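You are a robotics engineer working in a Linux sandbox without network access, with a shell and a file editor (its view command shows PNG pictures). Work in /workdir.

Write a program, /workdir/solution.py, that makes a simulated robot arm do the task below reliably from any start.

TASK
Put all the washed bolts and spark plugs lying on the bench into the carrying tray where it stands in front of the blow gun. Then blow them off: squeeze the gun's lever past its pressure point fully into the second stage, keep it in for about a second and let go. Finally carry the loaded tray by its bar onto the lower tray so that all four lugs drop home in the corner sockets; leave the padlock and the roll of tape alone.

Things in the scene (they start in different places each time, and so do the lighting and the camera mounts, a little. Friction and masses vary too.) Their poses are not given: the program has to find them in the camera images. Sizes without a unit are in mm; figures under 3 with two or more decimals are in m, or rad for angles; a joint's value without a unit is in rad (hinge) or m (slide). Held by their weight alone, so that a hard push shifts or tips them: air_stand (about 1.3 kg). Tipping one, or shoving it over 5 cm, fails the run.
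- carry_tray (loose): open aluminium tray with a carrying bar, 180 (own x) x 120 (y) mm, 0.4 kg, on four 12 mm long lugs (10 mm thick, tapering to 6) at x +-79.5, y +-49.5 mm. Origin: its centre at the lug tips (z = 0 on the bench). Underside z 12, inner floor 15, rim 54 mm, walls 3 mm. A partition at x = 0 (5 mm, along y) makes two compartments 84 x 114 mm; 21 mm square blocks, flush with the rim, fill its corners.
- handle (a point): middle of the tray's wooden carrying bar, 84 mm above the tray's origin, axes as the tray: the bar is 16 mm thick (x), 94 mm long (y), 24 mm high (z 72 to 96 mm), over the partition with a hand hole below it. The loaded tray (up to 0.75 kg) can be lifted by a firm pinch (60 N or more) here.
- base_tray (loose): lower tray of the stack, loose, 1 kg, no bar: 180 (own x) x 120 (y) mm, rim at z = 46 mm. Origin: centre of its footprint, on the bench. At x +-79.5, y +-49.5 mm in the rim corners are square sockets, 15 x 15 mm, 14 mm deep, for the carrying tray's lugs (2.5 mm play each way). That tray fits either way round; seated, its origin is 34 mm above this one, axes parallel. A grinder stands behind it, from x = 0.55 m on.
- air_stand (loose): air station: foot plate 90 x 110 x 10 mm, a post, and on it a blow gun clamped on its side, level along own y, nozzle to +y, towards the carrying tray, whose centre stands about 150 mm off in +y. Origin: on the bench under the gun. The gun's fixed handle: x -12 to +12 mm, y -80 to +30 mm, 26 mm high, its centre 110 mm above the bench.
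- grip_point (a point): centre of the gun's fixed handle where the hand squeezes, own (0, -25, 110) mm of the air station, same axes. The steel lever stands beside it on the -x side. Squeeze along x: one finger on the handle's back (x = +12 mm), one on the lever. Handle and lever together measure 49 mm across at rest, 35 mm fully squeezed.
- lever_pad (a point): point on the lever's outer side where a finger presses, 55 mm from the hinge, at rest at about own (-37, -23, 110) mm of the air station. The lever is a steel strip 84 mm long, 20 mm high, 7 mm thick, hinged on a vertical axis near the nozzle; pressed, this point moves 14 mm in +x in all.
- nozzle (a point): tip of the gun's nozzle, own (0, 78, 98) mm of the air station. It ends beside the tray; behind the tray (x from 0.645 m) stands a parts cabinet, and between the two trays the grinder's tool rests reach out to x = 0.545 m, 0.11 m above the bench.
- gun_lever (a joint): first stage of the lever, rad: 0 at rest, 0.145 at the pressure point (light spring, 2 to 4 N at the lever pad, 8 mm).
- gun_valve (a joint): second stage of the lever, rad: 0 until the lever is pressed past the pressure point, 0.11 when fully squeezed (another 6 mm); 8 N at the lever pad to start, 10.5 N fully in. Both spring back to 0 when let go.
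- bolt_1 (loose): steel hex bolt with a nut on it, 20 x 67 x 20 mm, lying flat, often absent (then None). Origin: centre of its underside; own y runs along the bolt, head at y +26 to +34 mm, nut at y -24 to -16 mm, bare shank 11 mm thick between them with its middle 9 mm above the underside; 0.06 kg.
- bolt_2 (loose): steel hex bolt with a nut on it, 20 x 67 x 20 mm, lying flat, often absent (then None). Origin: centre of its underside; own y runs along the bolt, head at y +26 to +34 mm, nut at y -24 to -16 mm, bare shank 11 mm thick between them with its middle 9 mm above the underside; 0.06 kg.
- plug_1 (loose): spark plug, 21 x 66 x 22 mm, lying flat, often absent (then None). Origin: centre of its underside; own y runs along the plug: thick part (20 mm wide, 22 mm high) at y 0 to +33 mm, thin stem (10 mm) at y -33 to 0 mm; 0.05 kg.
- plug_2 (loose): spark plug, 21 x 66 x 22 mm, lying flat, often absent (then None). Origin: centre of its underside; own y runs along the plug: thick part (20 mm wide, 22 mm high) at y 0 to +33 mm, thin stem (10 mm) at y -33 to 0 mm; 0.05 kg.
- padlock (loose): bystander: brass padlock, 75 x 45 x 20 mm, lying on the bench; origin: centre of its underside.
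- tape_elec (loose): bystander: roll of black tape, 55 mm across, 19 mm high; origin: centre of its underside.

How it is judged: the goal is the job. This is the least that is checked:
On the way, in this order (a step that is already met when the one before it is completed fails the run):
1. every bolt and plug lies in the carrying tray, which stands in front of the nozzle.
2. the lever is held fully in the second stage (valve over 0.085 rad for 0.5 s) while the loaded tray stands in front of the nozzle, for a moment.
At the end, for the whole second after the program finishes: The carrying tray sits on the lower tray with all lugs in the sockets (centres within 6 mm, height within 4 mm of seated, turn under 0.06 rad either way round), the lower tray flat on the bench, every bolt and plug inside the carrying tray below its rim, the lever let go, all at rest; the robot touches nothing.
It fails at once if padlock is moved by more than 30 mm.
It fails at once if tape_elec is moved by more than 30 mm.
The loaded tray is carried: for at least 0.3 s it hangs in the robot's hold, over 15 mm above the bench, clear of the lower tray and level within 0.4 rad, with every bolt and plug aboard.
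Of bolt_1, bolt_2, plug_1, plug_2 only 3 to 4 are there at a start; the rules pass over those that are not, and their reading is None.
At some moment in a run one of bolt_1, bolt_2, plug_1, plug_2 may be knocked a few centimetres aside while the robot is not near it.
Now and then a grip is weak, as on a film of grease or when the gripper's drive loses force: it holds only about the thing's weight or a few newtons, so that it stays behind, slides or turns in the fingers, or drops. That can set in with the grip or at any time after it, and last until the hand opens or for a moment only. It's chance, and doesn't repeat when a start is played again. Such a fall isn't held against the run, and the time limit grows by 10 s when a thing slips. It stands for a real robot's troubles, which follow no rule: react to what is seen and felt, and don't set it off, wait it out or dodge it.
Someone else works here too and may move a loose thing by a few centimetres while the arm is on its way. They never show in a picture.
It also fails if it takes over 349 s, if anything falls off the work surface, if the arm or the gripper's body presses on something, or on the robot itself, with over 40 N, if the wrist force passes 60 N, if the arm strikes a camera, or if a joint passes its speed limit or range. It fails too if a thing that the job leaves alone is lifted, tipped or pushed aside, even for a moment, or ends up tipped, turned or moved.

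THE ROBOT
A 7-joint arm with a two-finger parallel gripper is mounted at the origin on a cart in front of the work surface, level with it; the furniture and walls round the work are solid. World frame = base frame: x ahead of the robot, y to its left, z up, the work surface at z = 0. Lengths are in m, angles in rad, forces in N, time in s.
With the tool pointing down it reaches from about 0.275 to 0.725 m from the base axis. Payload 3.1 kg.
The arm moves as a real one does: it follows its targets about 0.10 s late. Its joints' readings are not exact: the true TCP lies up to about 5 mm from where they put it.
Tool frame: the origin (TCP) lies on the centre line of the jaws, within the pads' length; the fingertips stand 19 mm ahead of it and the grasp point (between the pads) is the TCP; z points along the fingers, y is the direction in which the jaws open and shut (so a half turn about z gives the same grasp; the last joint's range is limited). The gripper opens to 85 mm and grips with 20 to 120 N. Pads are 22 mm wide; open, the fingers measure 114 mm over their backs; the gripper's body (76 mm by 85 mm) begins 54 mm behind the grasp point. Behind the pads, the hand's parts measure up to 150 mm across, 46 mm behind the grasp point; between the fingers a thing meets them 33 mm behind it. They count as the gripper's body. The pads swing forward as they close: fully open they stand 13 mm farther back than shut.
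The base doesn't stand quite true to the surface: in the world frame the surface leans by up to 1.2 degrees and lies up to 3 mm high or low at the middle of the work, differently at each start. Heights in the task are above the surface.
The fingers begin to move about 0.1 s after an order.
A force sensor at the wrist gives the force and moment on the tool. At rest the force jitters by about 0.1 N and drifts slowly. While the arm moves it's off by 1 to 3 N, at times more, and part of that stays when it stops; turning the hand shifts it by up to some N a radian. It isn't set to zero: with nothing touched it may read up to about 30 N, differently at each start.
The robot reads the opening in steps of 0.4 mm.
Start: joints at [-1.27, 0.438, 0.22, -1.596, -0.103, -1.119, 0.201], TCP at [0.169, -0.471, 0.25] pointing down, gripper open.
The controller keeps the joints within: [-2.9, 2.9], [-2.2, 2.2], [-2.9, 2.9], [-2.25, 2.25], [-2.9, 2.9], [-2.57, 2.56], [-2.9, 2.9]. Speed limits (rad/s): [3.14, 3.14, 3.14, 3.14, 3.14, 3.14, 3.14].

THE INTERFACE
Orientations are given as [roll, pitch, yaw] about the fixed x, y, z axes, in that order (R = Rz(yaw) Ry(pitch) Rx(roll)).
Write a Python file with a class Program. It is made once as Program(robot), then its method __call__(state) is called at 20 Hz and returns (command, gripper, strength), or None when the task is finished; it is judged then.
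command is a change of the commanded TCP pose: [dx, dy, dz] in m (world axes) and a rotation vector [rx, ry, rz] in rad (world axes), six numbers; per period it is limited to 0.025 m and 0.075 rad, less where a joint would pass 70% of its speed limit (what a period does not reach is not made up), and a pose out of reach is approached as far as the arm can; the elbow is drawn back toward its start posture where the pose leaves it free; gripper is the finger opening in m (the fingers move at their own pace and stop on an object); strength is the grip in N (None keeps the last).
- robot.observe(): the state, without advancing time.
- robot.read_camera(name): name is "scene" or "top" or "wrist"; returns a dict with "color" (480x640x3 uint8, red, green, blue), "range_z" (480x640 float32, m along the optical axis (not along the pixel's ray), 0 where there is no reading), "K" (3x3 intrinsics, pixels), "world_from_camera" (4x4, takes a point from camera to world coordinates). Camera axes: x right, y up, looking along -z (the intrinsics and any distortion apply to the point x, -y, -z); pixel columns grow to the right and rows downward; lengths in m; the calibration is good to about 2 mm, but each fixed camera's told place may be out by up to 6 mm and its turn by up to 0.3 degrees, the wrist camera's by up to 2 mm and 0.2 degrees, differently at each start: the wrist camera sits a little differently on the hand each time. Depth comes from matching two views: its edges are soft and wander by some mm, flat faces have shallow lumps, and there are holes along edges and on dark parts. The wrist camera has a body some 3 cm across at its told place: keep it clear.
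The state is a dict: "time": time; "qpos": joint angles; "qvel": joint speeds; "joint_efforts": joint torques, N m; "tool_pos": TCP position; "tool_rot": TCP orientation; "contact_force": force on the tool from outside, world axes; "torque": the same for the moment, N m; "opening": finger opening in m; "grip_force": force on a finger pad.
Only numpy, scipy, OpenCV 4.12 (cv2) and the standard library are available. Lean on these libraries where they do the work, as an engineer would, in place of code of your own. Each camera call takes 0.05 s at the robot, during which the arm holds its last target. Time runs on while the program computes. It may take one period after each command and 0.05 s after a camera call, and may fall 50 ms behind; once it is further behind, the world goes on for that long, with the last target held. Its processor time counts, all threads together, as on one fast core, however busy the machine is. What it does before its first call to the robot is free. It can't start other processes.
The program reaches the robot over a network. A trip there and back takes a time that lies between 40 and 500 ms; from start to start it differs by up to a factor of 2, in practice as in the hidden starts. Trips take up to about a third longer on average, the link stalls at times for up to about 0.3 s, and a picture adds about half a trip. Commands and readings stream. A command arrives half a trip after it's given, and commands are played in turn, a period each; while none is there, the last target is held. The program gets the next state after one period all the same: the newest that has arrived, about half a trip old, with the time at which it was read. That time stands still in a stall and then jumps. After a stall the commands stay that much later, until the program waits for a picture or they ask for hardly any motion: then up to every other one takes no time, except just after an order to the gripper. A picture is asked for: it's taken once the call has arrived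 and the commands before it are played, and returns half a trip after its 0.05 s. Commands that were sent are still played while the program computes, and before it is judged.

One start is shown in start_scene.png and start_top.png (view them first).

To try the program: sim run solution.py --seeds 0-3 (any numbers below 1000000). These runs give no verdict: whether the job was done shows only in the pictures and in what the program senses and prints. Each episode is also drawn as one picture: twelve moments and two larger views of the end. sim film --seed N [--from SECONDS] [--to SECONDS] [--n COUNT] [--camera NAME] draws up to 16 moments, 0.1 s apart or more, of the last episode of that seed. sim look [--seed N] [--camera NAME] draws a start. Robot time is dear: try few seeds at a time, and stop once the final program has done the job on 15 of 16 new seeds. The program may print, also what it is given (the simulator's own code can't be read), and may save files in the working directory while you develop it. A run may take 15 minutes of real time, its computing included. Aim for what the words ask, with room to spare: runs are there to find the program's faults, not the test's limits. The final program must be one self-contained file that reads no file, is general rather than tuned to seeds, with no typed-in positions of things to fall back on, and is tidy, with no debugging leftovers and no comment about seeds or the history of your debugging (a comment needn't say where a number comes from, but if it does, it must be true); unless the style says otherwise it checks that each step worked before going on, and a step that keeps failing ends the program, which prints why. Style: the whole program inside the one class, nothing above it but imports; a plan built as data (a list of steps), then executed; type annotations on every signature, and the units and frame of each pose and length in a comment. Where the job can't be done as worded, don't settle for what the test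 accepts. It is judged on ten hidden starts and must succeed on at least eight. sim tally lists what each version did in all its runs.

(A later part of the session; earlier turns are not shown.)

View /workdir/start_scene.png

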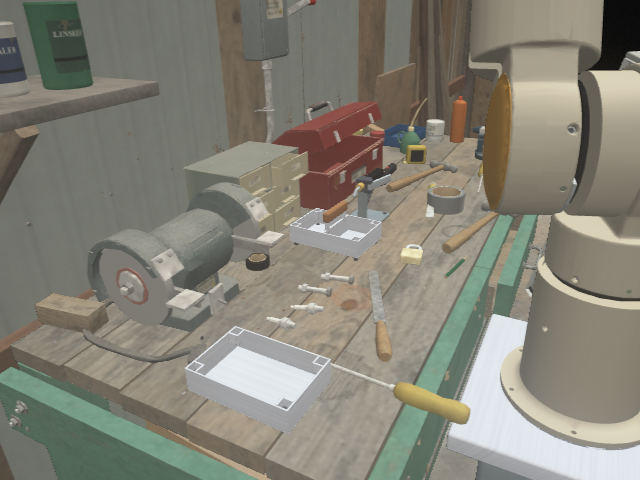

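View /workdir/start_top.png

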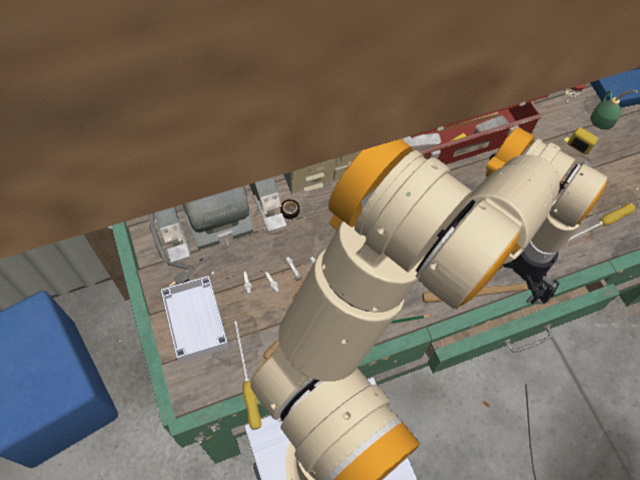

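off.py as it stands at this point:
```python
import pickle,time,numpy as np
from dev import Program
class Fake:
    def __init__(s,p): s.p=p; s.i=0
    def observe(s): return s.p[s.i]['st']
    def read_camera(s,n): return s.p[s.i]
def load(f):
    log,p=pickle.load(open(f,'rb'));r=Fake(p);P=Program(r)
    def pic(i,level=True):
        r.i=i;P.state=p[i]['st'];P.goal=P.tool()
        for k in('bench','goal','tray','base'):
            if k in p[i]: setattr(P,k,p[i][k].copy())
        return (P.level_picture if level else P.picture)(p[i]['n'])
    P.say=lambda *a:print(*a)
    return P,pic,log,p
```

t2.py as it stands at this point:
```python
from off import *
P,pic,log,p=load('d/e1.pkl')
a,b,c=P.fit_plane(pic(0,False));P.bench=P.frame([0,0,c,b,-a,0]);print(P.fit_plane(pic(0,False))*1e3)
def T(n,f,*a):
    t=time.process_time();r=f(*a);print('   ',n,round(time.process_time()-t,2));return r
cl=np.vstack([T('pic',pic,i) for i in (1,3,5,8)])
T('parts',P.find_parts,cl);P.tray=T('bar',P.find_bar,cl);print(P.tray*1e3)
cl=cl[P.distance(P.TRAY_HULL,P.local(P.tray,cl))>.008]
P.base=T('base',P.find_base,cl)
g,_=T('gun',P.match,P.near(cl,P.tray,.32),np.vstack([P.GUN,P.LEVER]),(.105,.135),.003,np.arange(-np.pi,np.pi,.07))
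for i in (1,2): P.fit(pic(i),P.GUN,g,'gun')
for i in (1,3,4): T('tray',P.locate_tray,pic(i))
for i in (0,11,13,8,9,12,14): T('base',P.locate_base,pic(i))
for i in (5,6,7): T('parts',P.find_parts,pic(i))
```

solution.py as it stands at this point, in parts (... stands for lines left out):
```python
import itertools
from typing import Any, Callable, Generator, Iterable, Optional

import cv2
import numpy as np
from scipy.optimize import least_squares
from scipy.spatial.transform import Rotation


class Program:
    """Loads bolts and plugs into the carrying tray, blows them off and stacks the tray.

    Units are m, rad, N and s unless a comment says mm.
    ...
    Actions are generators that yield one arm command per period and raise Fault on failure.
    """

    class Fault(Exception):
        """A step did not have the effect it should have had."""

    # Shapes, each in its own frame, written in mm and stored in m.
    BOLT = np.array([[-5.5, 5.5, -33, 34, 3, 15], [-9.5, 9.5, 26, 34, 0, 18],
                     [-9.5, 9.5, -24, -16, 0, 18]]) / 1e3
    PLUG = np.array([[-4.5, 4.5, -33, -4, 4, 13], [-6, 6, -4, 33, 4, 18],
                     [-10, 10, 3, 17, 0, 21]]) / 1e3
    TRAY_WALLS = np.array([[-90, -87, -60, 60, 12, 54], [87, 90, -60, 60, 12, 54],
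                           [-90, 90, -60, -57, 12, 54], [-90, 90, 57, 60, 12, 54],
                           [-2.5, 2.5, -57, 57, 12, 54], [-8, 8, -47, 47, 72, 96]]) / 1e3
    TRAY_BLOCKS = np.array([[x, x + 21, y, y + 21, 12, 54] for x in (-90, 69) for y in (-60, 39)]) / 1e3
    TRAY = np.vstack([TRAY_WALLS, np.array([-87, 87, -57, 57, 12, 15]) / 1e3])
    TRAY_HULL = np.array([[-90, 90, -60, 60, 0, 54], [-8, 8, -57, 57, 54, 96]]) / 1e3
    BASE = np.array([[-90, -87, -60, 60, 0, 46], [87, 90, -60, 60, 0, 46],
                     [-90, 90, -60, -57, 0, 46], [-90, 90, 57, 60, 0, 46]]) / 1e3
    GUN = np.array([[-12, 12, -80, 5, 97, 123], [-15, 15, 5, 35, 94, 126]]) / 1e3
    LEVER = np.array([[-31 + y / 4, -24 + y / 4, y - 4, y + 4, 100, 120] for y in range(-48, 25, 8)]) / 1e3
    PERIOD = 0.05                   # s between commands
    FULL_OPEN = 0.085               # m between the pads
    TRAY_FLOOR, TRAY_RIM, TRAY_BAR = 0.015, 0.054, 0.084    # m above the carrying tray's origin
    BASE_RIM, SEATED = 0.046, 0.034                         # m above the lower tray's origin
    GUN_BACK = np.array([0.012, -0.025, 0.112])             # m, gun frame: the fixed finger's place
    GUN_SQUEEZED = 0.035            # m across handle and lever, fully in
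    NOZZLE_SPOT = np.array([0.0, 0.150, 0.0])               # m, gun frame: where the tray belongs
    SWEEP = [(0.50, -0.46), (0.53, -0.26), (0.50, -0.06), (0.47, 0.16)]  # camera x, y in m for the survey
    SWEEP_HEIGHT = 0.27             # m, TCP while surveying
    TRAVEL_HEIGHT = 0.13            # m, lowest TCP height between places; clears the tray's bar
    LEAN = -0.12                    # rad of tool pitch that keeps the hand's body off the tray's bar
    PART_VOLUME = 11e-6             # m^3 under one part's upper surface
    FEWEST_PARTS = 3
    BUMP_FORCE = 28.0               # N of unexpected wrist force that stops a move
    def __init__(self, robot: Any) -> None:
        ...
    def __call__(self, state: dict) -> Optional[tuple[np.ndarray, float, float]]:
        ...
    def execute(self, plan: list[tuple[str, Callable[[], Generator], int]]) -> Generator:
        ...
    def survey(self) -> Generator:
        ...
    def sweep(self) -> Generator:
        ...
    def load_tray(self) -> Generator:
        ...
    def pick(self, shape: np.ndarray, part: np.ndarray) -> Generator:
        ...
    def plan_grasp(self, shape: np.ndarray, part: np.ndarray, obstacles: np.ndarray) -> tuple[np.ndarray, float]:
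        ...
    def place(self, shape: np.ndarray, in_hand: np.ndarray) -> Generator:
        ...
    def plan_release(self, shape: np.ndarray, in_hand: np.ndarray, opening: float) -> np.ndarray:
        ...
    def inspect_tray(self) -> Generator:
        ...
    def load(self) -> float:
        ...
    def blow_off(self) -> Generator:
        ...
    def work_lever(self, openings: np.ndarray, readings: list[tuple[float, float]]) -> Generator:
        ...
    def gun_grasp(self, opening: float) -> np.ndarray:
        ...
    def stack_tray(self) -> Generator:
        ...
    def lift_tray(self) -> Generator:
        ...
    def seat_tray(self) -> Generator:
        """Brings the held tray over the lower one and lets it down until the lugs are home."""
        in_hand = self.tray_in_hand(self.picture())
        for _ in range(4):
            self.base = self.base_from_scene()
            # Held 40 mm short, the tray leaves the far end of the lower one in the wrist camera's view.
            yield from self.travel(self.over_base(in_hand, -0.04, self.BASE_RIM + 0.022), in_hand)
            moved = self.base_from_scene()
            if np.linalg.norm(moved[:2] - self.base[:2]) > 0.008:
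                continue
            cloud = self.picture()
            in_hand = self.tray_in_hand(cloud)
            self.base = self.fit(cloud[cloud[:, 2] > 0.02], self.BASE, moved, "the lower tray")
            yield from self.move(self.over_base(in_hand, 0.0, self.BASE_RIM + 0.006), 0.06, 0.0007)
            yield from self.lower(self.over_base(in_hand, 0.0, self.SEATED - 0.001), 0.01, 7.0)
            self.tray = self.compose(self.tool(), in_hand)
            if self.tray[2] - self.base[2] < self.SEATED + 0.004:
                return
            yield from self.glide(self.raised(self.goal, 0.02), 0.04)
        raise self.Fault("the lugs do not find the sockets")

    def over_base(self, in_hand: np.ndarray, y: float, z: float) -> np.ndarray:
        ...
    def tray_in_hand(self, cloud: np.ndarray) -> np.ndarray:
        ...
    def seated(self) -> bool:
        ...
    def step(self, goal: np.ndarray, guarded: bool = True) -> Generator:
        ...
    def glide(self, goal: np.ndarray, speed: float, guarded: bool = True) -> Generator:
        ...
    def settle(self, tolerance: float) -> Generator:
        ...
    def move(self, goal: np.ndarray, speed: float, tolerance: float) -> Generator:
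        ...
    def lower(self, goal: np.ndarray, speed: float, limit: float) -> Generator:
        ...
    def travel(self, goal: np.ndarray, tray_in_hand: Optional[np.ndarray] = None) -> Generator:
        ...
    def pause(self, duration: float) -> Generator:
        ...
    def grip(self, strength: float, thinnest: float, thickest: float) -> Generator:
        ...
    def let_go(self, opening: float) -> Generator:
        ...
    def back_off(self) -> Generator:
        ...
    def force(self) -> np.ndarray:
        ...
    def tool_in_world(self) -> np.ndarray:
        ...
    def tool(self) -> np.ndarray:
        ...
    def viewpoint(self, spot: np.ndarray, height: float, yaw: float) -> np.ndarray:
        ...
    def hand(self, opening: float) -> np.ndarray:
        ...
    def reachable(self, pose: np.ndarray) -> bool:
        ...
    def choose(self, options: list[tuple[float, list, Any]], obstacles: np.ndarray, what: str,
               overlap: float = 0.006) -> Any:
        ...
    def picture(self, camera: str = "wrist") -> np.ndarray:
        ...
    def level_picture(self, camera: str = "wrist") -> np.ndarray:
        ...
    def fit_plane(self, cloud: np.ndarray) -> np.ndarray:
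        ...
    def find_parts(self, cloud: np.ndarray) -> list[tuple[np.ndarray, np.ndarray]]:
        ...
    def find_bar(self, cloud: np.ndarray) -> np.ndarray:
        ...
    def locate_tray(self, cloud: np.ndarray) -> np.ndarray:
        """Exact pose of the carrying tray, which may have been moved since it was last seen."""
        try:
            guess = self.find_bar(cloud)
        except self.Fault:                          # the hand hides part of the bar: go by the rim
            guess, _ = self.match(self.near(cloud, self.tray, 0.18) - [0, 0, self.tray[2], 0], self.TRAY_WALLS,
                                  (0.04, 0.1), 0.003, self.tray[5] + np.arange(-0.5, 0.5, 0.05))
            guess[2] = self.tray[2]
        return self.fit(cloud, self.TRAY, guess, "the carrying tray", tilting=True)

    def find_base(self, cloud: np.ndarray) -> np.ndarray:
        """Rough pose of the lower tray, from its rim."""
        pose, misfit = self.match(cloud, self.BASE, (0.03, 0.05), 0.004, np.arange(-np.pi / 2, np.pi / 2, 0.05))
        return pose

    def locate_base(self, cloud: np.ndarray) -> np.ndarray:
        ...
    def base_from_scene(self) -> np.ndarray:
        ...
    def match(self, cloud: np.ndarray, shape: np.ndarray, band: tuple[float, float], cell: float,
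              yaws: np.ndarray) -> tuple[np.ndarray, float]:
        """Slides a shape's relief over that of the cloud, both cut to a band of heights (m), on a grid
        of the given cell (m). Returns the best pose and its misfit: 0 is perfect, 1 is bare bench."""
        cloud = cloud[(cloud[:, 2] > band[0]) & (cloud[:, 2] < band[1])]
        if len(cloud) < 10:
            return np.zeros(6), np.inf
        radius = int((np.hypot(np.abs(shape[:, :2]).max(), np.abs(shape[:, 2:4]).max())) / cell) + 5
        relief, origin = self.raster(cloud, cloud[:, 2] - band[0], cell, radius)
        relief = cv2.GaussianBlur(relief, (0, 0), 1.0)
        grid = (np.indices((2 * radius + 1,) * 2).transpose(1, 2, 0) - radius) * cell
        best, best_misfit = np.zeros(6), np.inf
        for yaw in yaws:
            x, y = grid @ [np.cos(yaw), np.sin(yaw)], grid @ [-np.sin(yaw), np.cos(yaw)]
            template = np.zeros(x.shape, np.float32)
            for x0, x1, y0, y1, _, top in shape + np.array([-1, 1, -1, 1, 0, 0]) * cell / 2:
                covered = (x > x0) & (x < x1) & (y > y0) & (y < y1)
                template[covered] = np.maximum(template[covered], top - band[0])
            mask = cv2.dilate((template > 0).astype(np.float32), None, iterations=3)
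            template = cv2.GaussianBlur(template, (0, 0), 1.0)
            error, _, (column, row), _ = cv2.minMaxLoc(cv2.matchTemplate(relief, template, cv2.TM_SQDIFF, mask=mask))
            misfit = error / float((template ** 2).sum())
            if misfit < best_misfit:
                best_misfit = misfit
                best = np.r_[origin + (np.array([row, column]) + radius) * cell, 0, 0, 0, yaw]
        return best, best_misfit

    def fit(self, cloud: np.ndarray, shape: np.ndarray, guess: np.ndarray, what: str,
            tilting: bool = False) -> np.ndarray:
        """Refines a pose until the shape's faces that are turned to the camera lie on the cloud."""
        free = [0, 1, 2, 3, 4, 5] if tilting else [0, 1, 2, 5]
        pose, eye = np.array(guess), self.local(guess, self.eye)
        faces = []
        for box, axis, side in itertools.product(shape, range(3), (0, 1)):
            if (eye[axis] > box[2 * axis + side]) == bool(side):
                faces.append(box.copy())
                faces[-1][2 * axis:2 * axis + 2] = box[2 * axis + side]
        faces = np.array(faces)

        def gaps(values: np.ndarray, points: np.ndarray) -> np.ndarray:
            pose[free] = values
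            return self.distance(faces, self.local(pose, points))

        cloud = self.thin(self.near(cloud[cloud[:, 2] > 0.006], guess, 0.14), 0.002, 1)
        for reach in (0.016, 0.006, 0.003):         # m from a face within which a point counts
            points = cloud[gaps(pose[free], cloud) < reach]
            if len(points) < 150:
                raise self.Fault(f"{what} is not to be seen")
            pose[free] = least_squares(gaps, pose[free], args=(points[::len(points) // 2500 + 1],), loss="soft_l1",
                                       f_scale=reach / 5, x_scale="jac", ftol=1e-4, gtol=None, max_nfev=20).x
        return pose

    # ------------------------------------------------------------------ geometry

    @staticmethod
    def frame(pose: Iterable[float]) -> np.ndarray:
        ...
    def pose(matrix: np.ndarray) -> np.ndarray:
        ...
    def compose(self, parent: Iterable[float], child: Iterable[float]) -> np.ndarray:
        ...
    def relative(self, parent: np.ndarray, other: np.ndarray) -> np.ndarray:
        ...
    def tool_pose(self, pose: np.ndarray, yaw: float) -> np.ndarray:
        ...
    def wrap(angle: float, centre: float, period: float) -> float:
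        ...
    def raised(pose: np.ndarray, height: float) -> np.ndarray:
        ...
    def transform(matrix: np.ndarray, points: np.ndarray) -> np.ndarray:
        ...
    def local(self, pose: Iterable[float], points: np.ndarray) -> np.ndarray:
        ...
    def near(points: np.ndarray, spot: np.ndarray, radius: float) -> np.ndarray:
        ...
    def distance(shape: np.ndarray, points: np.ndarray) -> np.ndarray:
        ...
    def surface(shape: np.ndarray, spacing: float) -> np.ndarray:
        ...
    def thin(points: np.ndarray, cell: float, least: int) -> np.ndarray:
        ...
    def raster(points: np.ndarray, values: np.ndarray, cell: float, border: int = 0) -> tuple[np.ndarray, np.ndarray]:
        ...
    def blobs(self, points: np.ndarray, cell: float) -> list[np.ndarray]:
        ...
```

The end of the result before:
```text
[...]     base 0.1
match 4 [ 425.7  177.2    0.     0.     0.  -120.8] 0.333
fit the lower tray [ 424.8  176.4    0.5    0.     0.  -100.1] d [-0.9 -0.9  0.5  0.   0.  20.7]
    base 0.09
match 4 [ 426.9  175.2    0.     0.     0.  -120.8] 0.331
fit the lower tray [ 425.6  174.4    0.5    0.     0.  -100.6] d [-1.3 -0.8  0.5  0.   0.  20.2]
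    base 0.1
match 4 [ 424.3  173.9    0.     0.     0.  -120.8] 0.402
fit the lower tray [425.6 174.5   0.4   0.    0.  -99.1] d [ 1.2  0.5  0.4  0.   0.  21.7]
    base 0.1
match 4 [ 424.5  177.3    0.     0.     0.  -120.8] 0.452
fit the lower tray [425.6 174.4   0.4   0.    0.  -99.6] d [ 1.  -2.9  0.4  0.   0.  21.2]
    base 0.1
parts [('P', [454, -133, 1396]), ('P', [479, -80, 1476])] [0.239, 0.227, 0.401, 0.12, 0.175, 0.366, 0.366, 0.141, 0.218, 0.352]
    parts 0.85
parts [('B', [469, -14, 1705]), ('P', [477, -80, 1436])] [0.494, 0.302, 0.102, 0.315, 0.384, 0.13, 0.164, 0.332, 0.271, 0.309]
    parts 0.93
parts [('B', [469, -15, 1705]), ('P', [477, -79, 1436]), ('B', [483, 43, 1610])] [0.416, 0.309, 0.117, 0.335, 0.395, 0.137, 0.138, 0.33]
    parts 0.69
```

```bash
cd /workdir; cat > t3.py <<'E'
from off import *
import cv2
P,pic,log,p=load('d/e1.pkl')
a,b,c=P.fit_plane(pic(0,False));P.bench=P.frame([0,0,c,b,-a,0])
rows=[]
for i in (5,6,7):
    cl=pic(i);row=[];print('bench',np.percentile(cl[abs(cl[:,2])<.003,3],[10,50,90]))
    for q in ([454,-133,1436],[478,-80,1436],[469,-14,1705],[483,44,1610]):
        L=P.local(np.array([q[0],q[1],0,0,0,q[2]])/1e3,cl)*1e3;k=(abs(L[:,0])<20)&(abs(L[:,1])<42);L=L[k];w=cl[k,3]
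        im=np.zeros((41,85));np.maximum.at(im,(np.rint(L[:,0]+20).astype(int),np.rint(L[:,1]+42).astype(int)),L[:,2])
        print(np.percentile(w[L[:,2]>12],[10,50,90]), im.max(0)[6:80:3].round().astype(int), (im>5).sum(0)[6:80:3])
        row.append(cv2.resize(cv2.applyColorMap(np.clip(im*10,0,255).astype(np.uint8),cv2.COLORMAP_TURBO),None,fx=4,fy=4,interpolation=0))
    rows.append(np.hstack(row))
cv2.imwrite('a.png',np.vstack(rows))
E
python3 t3.py
```

View /workdir/a.png

```text
tag 6617
bench [75. 85. 94.]
[111. 150. 179.] [ 2  6  9  9 12 12 13 13 13 15 15 16 19 19 23 23 23 22 20 19 19 20 20  6  3] [ 0  2  6  5  8 10 10 10  9 10  9 10 13 14 17 20 20 20 14 11 10 10 10  1  0]
[111. 156. 184.] [ 3  7  9 11 12 13 13 13 14 15 15 17 18 20 22 22 23 20 19 19 19 20 20  3  2] [ 0  5  6  7  8  9  8 11  8 11  9  9 11 12 18 17 19 17 13 10 10 10  9  0  0]
[101. 149. 176.] [ 8 15 16 17 19 19 18 15 16 16 16 17 16 16 17 16 16 17 17 17 19 21 20  5  2] [ 1 10  8  9 14 14 14  7  8  9  9  7  7  8  9  9  9  9 10  9  9 15 16  1  0]
[ 98.  147.5 178. ] [10 15 16 16 19 18 19 15 16 15 16 16 17 16 16 16 16 17 17 17 18 20 21 15  1] [ 3  7  8  4 14 12 15  7 10  9 10 10 10 10 10  8  9 10  9  8  8 13 12  1  0]
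bench [72. 81. 87.]
[103.6 152.  179. ] [ 3  4  9 10 11 12 14 13 14 15 15 16 18 18 21 23 22 20 17  4  3  3  5  3  4] [ 0  0  3  3  8  9  9 10  9 10  8 11 11 12 15 19  7  3  2  0  0  0  0  0  0]
[115. 155. 181.] [ 3  4 10 11 13 14 13 14 14 15 16 16 18 19 22 22 23 23 21 20 20 21 20  5  3] [ 0  0  6  8 10  9 10  9  9 11  6  7 11 14 15 19 19 20 15 11 10 11  9  0  0]
[103. 144. 172.] [ 1 15 15 15 18 19 19 16 15 16 17 16 16 17 17 17 16 18 17 17 18 20 21 19  1] [ 0  8 10 11 16 17 16 10  9 11 10 12 11 11  9 11 10 10 10 10 10 16 19  6  0]
[ 98.  142.5 170. ] [ 2 13 15 15 18 19 20 17 16 16 16 16 16 16 16 17 16 17 17 18 18 21 21 19  4] [ 0  8 10  9 12 14 13 10  7  7  8  8  7 10 11 11  9 10 11  9  9 16 16  9  0]
bench [71. 80. 86.]
[106.5 151.  176. ] [ 3  3 10 11 12 13 13 14 14 16 15 16 17 18 23 23 23 23 21 18  3  3  4  3  3] [ 0  0  5  4  7  9 10  8  8  8  9 10 12 12 14 19 19 20  6  2  0  0  0  0  0]
[119. 155. 179.] [ 3  5 10 11 13 13 13 14 15 15 15 16 18 19 22 23 23 22 20 19 20 20 20  3  3] [ 0  0  6  6 10 11  9  9  8  9  8  9 13 13 17 19 19 19 13 10  9  9 10  0  0]
[101. 144. 171.] [ 3 16 16 16 18 19 19 16 16 16 16 16 17 17 17 17 17 18 17 17 17 21 22 15  2] [ 0  9 10 10 14 17 16  9  8  9 11 10  9 10  9 10 11 11 10 10 10 18 16  3  0]
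[ 90. 137. 167.] [ 1 15 16 16 19 20 19 16 17 17 17 16 16 17 17 17 17 17 17 18 17 21 21 21  3] [ 0  9 10  9 14 14 15 12 10 10 10 10  9  9 10 11  9 12 11 10 10 14 15  8  0]
```

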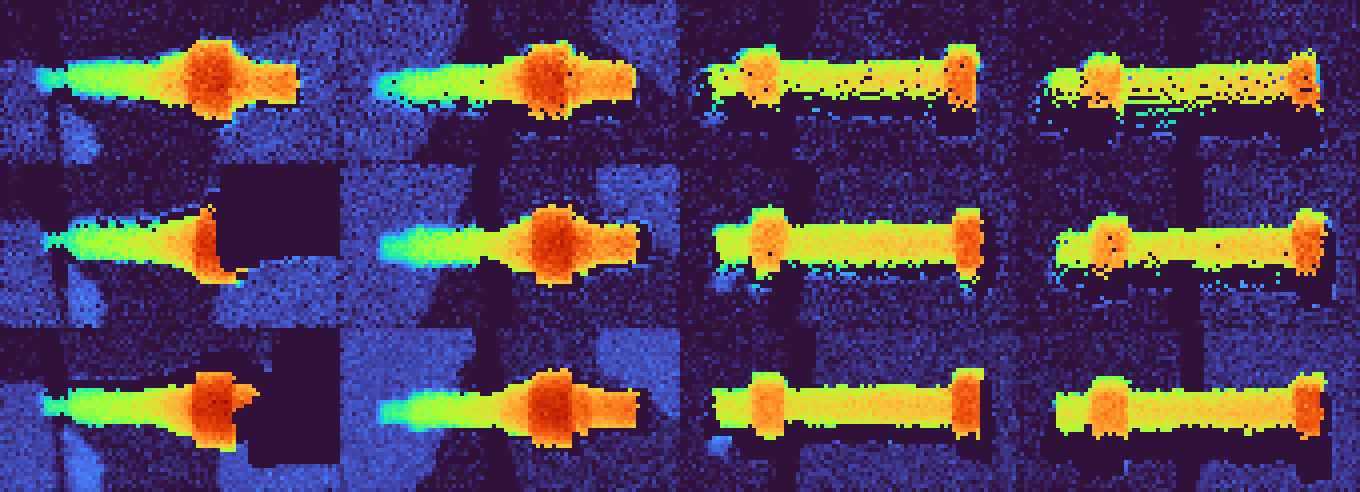

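```bash
cd /workdir; cat > ed.py <<'E'
def ed(*pairs,f='solution.py'):
    s=open(f).read()
    for a,b in zip(pairs[::2],pairs[1::2]):
        assert s.count(a)==1,(s.count(a),a)
        s=s.replace(a,b)
    open(f,'w').write(s)
    open('dev.py','w').write(open('solution.py').read()+open('wrap.txt').read())
E
python3 - <<'E'
from ed import ed
ed('''[[-5.5, 5.5, -33, 34, 3, 15], [-9.5, 9.5, 26, 34, 0, 18],
                     [-9.5, 9.5, -24, -16, 0, 18]]''','''[[-5.5, 5.5, -33, 34, 3, 15.5], [-9, 9, 26, 34, 0, 20], [-8.5, 8.5, -24, -16, 0, 18]]''',
'''[[-4.5, 4.5, -33, -4, 4, 13], [-6, 6, -4, 33, 4, 18],
''','''[[-2.5, 2.5, -33, -26, 4, 10], [-4.5, 4.5, -26, -3, 4, 13], [-5.5, 5.5, -3, 33, 4, 18],
''',
"np.array([-1, 1, -1, 1, 0, 0]) * cell / 2","np.array([-1, 1, -1, 1, 0, 0]) * (cell - 0.001) / 2",
"relief = cv2.GaussianBlur(relief, (0, 0), 1.0)","relief = cv2.GaussianBlur(cv2.morphologyEx(relief, cv2.MORPH_CLOSE, None), (0, 0), 1.0)",
'''max_nfev=20).x
''','''max_nfev=20).x
        tops = self.surface(shape[:, [0, 1, 2, 3, 5, 5]], 0.01)
        tops = self.transform(self.frame(pose), tops[tops[:, 2] > 0.04])
        if np.mean(KDTree(cloud).query(tops)[0] < 0.005) < share:
            raise self.Fault(f"{what} is not to be seen")
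''',
"tilting: bool = False) -> np.ndarray:","tilting: bool = False, share: float = 0.5) -> np.ndarray:",
'''lie on the cloud."""''','''lie on the cloud.
        At least the given share of its upper edges must then be seen."""''',
'''self.BASE, moved, "the lower tray")''','''self.BASE, moved, "the lower tray", share=0.2)''',
"from scipy.spatial.transform","from scipy.spatial import KDTree\nfrom scipy.spatial.transform",
"guess = self.find_bar(cloud)","guess = self.find_bar(self.near(cloud, self.tray, 0.2))",
'''        pose, misfit = self.match(cloud, self.BASE, (0.03, 0.05), 0.004, np.arange(-np.pi / 2, np.pi / 2, 0.05))
        return pose
''','''        return self.match(cloud, self.BASE, (0.03, 0.05), 0.004, np.arange(-np.pi / 2, np.pi / 2, 0.05))[0]
''')
ed("s.say('fit',what,p*1e3,'d',(p-g)*1e3)","t=s.surface(sh[:,[0,1,2,3,5,5]],.01);t=s.transform(s.frame(p),t[t[:,2]>.04]);s.say('fit',what,p*1e3,'d',(p-g)*1e3,'share %.2f'%np.mean(KDTree(s.thin(s.near(c[c[:,2]>.03],p,.14),.002,1)).query(t)[0]<.005))",f='wrap.txt')
E
sed -i 's/for i in (1,3,4)/for i in (3,4)/' t2.py; python3 t2.py | grep -v '^  '
cat > go.sh <<'E'
#!/bin/bash
sim run ${2:-dev.py} --seeds $1 | tee last.txt
E
chmod +x go.sh; ./go.sh 1; cat $(ls -t d/r*.txt | head -1)
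```

```text
tag 6617
[ 0.1  0.1 -0.1]
match 4 [ 247.2  119.2    0.     0.     0.  1570.8] 0.425
match 4 [ 248.2  117.6    0.     0.     0.  1570.8] 0.586
match 4 [ 367.9 -292.     0.     0.     0.  2268.9] 0.515
match 4 [ 357.1 -104.9    0.     0.     0.   523.6] 0.325
match 4 [350.9 -88.9   0.    0.    0.  643.6] 0.257
match 4 [ 353.7  105.4    0.     0.     0.  1396.3] 0.428
match 4 [ 375.8 -514.6    0.     0.     0.  2967.1] 0.427
match 4 [ 454.8 -133.2    0.     0.     0.  1396.3] 0.032
match 4 [ 454.4 -133.9    0.     0.     0.  1396.3] 0.049
match 4 [  547.5  -300.6     0.      0.      0.  -3141.6] 0.466
match 4 [  547.7  -308.5     0.      0.      0.  -3181.6] 0.261
match 4 [ 498.2   -9.     0.     0.     0.  1745.3] 0.267
match 4 [ 475.4  -12.6    0.     0.     0.  4846.9] 0.224
match 4 [ 479.   -80.6    0.     0.     0.  1396.3] 0.067
match 4 [ 479.   -79.6    0.     0.     0.  1476.3] 0.064
match 4 [ 509.6   45.2    0.     0.     0.  1570.8] 0.26
match 4 [ 487.6   45.8    0.     0.     0.  4752.4] 0.223
match 4 [ 474.4 -419.1    0.     0.     0.  -174.5] 0.263
match 4 [ 501.4 -426.3    0.     0.     0.  3087.1] 0.255
match 4 [  501.4  -260.6     0.      0.      0.  -1396.3] 0.745
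match 4 [  679.4  -297.9     0.      0.      0.  -1570.8] 0.962
parts [('P', [454, -133, 1396]), ('B', [470, -13, 1705]), ('P', [479, -79, 1476]), ('B', [483, 46, 1610])] [0.502, 0.269, 0.358, 0.185, 0.033, 0.339, 0.051, 0.275]
[ 524.8 -290.9    0.4   -3.5    0.    17.8]
match 4 [  631.7  -311.5     0.      0.      0.  -1570.8] 0.656
match 12 [ 508.9 -432.1    0.     0.     0.     8.4] 0.114
fit gun [ 508.9 -434.6    0.9    0.     0.    24.1] d [ 0.  -2.5  0.9  0.   0.  15.7] share 0.98
fit gun [ 509.2 -434.6    1.     0.     0.    14.4] d [ 0.3 -2.5  1.   0.   0.   6. ] share 0.98
fit the carrying tray [ 524.8 -290.6    0.6   -2.7    3.3   23. ] d [-0.2 -0.3  0.4 -2.1  3.3  5.2] share 0.87
fit the carrying tray [ 525.9 -292.3    0.6   -3.2    1.5   24. ] d [-0.3  0.5  0.3 -0.9  1.5  9.5] share 0.98
match 4 [  636.2  -347.3     0.      0.      0.  -1570.8] 0.778
seed 1: ran (46.56 s, 6.96 s of it while the program computed)
  peaks (forces smoothed over 0.04 s; joint_speed as a share of its limit): {'wrist_N': 44.08, 'joint_speed': 0.25}; upsets: ['plug_1 knocked at 38.7 s']
  printed:
    tag 16129
     15.9 s  survey the bench: the hand bumped into something
     29.7 s  survey the bench: the hand bumped into something
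     43.8 s  survey the bench: the hand bumped into something
    Stopped: could not survey the bench in 3 attempts.
seed 1 drawn, picture: /workdir/pics/film_3_1.png
1 run
10.5 p4 match 4 [ 307.7  114.6    0.     0.     0.  1396.3] 0.345
10.5 p4 match 4 [ 288.8  117.     0.     0.     0.  4617.9] 0.379
10.5 p4 match 4 [  337.7  -305.6     0.      0.      0.  -1396.3] 0.503
10.5 p4 match 4 [  314.8   -22.3     0.      0.      0.  -2443.5] 0.342
10.5 p4 match 4 [329.8 -42.7   0.    0.    0.  658.1] 0.252
10.5 p4 match 4 [  320.5   -45.5     0.      0.      0.  -2094.4] 0.305
10.5 p4 match 4 [  322.5   -45.      0.      0.      0.  -2214.4] 0.293
10.5 p4 match 4 [ 374.1 -541.8    0.     0.     0.    -0. ] 0.386
10.5 p4 match 4 [ 454.8 -133.8    0.     0.     0.  1396.3] 0.032
10.5 p4 match 4 [ 454.8 -133.6    0.     0.     0.  1436.3] 0.045
10.5 p4 match 4 [ 547.5 -295.8    0.     0.     0.   174.5] 0.588
10.5 p4 match 4 [ 472.1  -12.4    0.     0.     0.  1745.3] 0.274
10.5 p4 match 4 [ 472.1  -13.4    0.     0.     0.  1705.3] 0.294
10.5 p4 match 4 [ 479.9  -80.5    0.     0.     0.  1396.3] 0.049
10.5 p4 match 4 [ 479.9  -79.5    0.     0.     0.  1436.3] 0.069
10.5 p4 match 4 [ 514.    46.6    0.     0.     0.  1570.8] 0.268
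10.5 p4 match 4 [ 491.5   46.7    0.     0.     0.  4752.4] 0.22
10.5 p4 match 4 [  489.9  -422.3     0.      0.      0.  -3141.6] 0.287
10.5 p4 match 4 [  488.3  -426.3     0.      0.      0.  -3181.6] 0.256
10.5 p4 match 4 [ 552.2 -400.4    0.     0.     0.  2618. ] 0.376
10.5 p4 match 4 [  544.8  -393.4     0.      0.      0.  -2792.5] 0.34
10.5 p4 match 4 [ 551.1 -418.3    0.     0.     0.   229.1] 0.282
10.5 p4 match 4 [ 514.7 -279.8    0.     0.     0.   349.1] 0.586
10.5 p4 match 4 [  678.1  -293.2     0.      0.      0.  -1570.8] 0.854
10.5 p4 match 4 [ 688.5 -189.1    0.     0.     0.  2967.1] 0.698
10.5 p4 parts [('P', [454, -133, 1436]), ('B', [472, -13, 1705]), ('P', [479, -79, 1436]), ('B', [485, 46, 1610])] [0.321, 0.316, 0.273, 0.36, 0.062, 0.358, 0.062, 0.245, 0.254]
10.5 p4 match 4 [  629.4  -294.2     0.      0.      0.  -1570.8] 0.623
10.5 p4 match 12 [ 509.  -432.6    0.     0.     0.     8.4] 0.103
24.6 p9 match 4 [ 307.9  114.1    0.     0.     0.  1396.3] 0.358
24.6 p9 match 4 [ 288.2  117.1    0.     0.     0.  4617.9] 0.379
24.6 p9 match 4 [  338.6  -305.3     0.      0.      0.  -1396.3] 0.489
24.6 p9 match 4 [ 358.1 -107.     0.     0.     0.   523.6] 0.315
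24.6 p9 match 4 [352.3 -91.    0.    0.    0.  643.6] 0.257
24.6 p9 match 4 [ 374.  -541.6    0.     0.     0.    -0. ] 0.378
24.6 p9 match 4 [ 455.  -134.     0.     0.     0.  1396.3] 0.023
24.6 p9 match 4 [ 454.9 -133.7    0.     0.     0.  1436.3] 0.044
24.6 p9 match 4 [ 547.4 -288.1    0.     0.     0.  2792.5] 0.609
24.6 p9 match 4 [ 472.3  -13.     0.     0.     0.  1745.3] 0.274
24.6 p9 match 4 [ 481.3  -12.     0.     0.     0.  1705.3] 0.318
24.6 p9 match 4 [ 479.4  -79.4    0.     0.     0.  1396.3] 0.054
24.6 p9 match 4 [ 480.2  -79.6    0.     0.     0.  1436.3] 0.066
24.6 p9 match 4 [ 513.4   49.3    0.     0.     0.  1745.3] 0.271
24.6 p9 match 4 [ 491.7   46.6    0.     0.     0.  4766.9] 0.223
24.6 p9 match 4 [  487.9  -419.9     0.      0.      0.  -3141.6] 0.256
24.6 p9 match 4 [  488.9  -421.8     0.      0.      0.  -3181.6] 0.243
24.6 p9 match 4 [ 551.8 -435.7    0.     0.     0.  2443.5] 0.383
24.6 p9 match 4 [ 539.8 -488.1    0.     0.     0.  -523.6] 0.367
24.6 p9 match 4 [  504.2  -295.2     0.      0.      0.  -2443.5] 0.586
24.6 p9 match 4 [ 549.8 -398.3    0.     0.     0.  2792.5] 0.351
24.6 p9 match 4 [  678.   -293.3     0.      0.      0.  -1570.8] 0.897
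24.6 p9 match 4 [ 688.8 -188.3    0.     0.     0.  2967.1] 0.623
24.6 p9 parts [('P', [454, -133, 1436]), ('B', [472, -13, 1705]), ('P', [480, -79, 1436]), ('B', [485, 46, 1610])] [0.318, 0.272, 0.381, 0.057, 0.357, 0.059, 0.229]
24.6 p9 match 4 [  630.3  -292.8     0.      0.      0.  -1570.8] 0.635
24.6 p9 match 12 [ 507.9 -434.2    0.     0.     0.     8.4] 0.103
38.5 p14 match 4 [ 305.9  115.3    0.     0.     0.  1396.3] 0.34
38.5 p14 match 4 [ 283.2  117.9    0.     0.     0.  4617.9] 0.393
38.5 p14 match 4 [  337.1  -305.3     0.      0.      0.  -1396.3] 0.49
38.5 p14 match 4 [ 357.2 -104.1    0.     0.     0.   523.6] 0.311
38.5 p14 match 4 [350.9 -88.1   0.    0.    0.  643.6] 0.264
38.5 p14 match 4 [ 375.2 -542.8    0.     0.     0.    -0. ] 0.384
38.5 p14 match 4 [ 454.7 -133.5    0.     0.     0.  1396.3] 0.029
38.5 p14 match 4 [ 454.8 -133.1    0.     0.     0.  1436.3] 0.03
38.5 p14 match 4 [  542.5  -300.1     0.      0.      0.  -2967.1] 0.613
38.5 p14 match 4 [ 496.1  -10.2    0.     0.     0.  1745.3] 0.284
38.5 p14 match 4 [ 478.7  -12.9    0.     0.     0.  1705.3] 0.29
38.5 p14 match 4 [ 478.8  -79.4    0.     0.     0.  1396.3] 0.051
38.5 p14 match 4 [ 479.6  -80.     0.     0.     0.  1436.3] 0.059
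38.5 p14 match 4 [ 512.6   49.5    0.     0.     0.  1745.3] 0.263
38.5 p14 match 4 [ 490.9   46.2    0.     0.     0.  4806.9] 0.215
38.5 p14 match 4 [  488.2  -425.3     0.      0.      0.  -3141.6] 0.279
38.5 p14 match 4 [  488.9  -424.      0.      0.      0.  -3181.6] 0.25
38.5 p14 match 4 [  544.4  -394.4     0.      0.      0.  -2792.5] 0.355
38.5 p14 match 4 [  500.1  -308.      0.      0.      0.  -1047.2] 0.605
38.5 p14 match 4 [  688.1  -283.1     0.      0.      0.  -3141.6] 0.895
38.5 p14 match 4 [ 689.5 -246.3    0.     0.     0.   174.5] 0.681
38.5 p14 parts [('P', [454, -133, 1436]), ('B', [472, -14, 1705]), ('P', [479, -79, 1436]), ('B', [485, 46, 1610])] [0.3, 0.271, 0.37, 0.059, 0.359, 0.074, 0.245]
38.5 p14 match 4 [  629.7  -312.9     0.      0.      0.  -1570.8] 0.628
38.5 p14 match 12 [ 509.5 -434.3    0.     0.     0.     8.4] 0.088
Traceback (most recent call last):
  File "/workdir/t2.py", line 13, in <module>
    for i in (0,11,13,8,9,12,14): T('base',P.locate_base,pic(i))
                                  ~^^^^^^^^^^^^^^^^^^^^^^^^^^^^^
  File "/workdir/t2.py", line 5, in T
    t=time.process_time();r=f(*a);print('   ',n,round(time.process_time()-t,2));return r
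                            ~^^^^
  File "/workdir/dev.py", line 649, in locate_base
    return self.fit(cloud, self.BASE, self.find_base(cloud), "the lower tray")
           ~~~~~~~~^^^^^^^^^^^^^^^^^^^^^^^^^^^^^^^^^^^^^^^^^^^^^^^^^^^^^^^^^^^
  File "/workdir/dev.py", line 833, in fit
    p=super().fit(c,sh,g,what,**k); t=s.surface(sh[:,[0,1,2,3,5,5]],.01);t=s.transform(s.frame(p),t[t[:,2]>.04]);s.say('fit',what,p*1e3,'d',(p-g)*1e3,'share %.2f'%np.mean(KDTree(s.thin(s.near(c[c[:,2]>.03],p,.14),.002,1)).query(t)[0]<.005)); return p
  File "/workdir/dev.py", line 709, in fit
    raise self.Fault(f"{what} is not to be seen")
dev.Program.Fault: the lower tray is not to be seen
```

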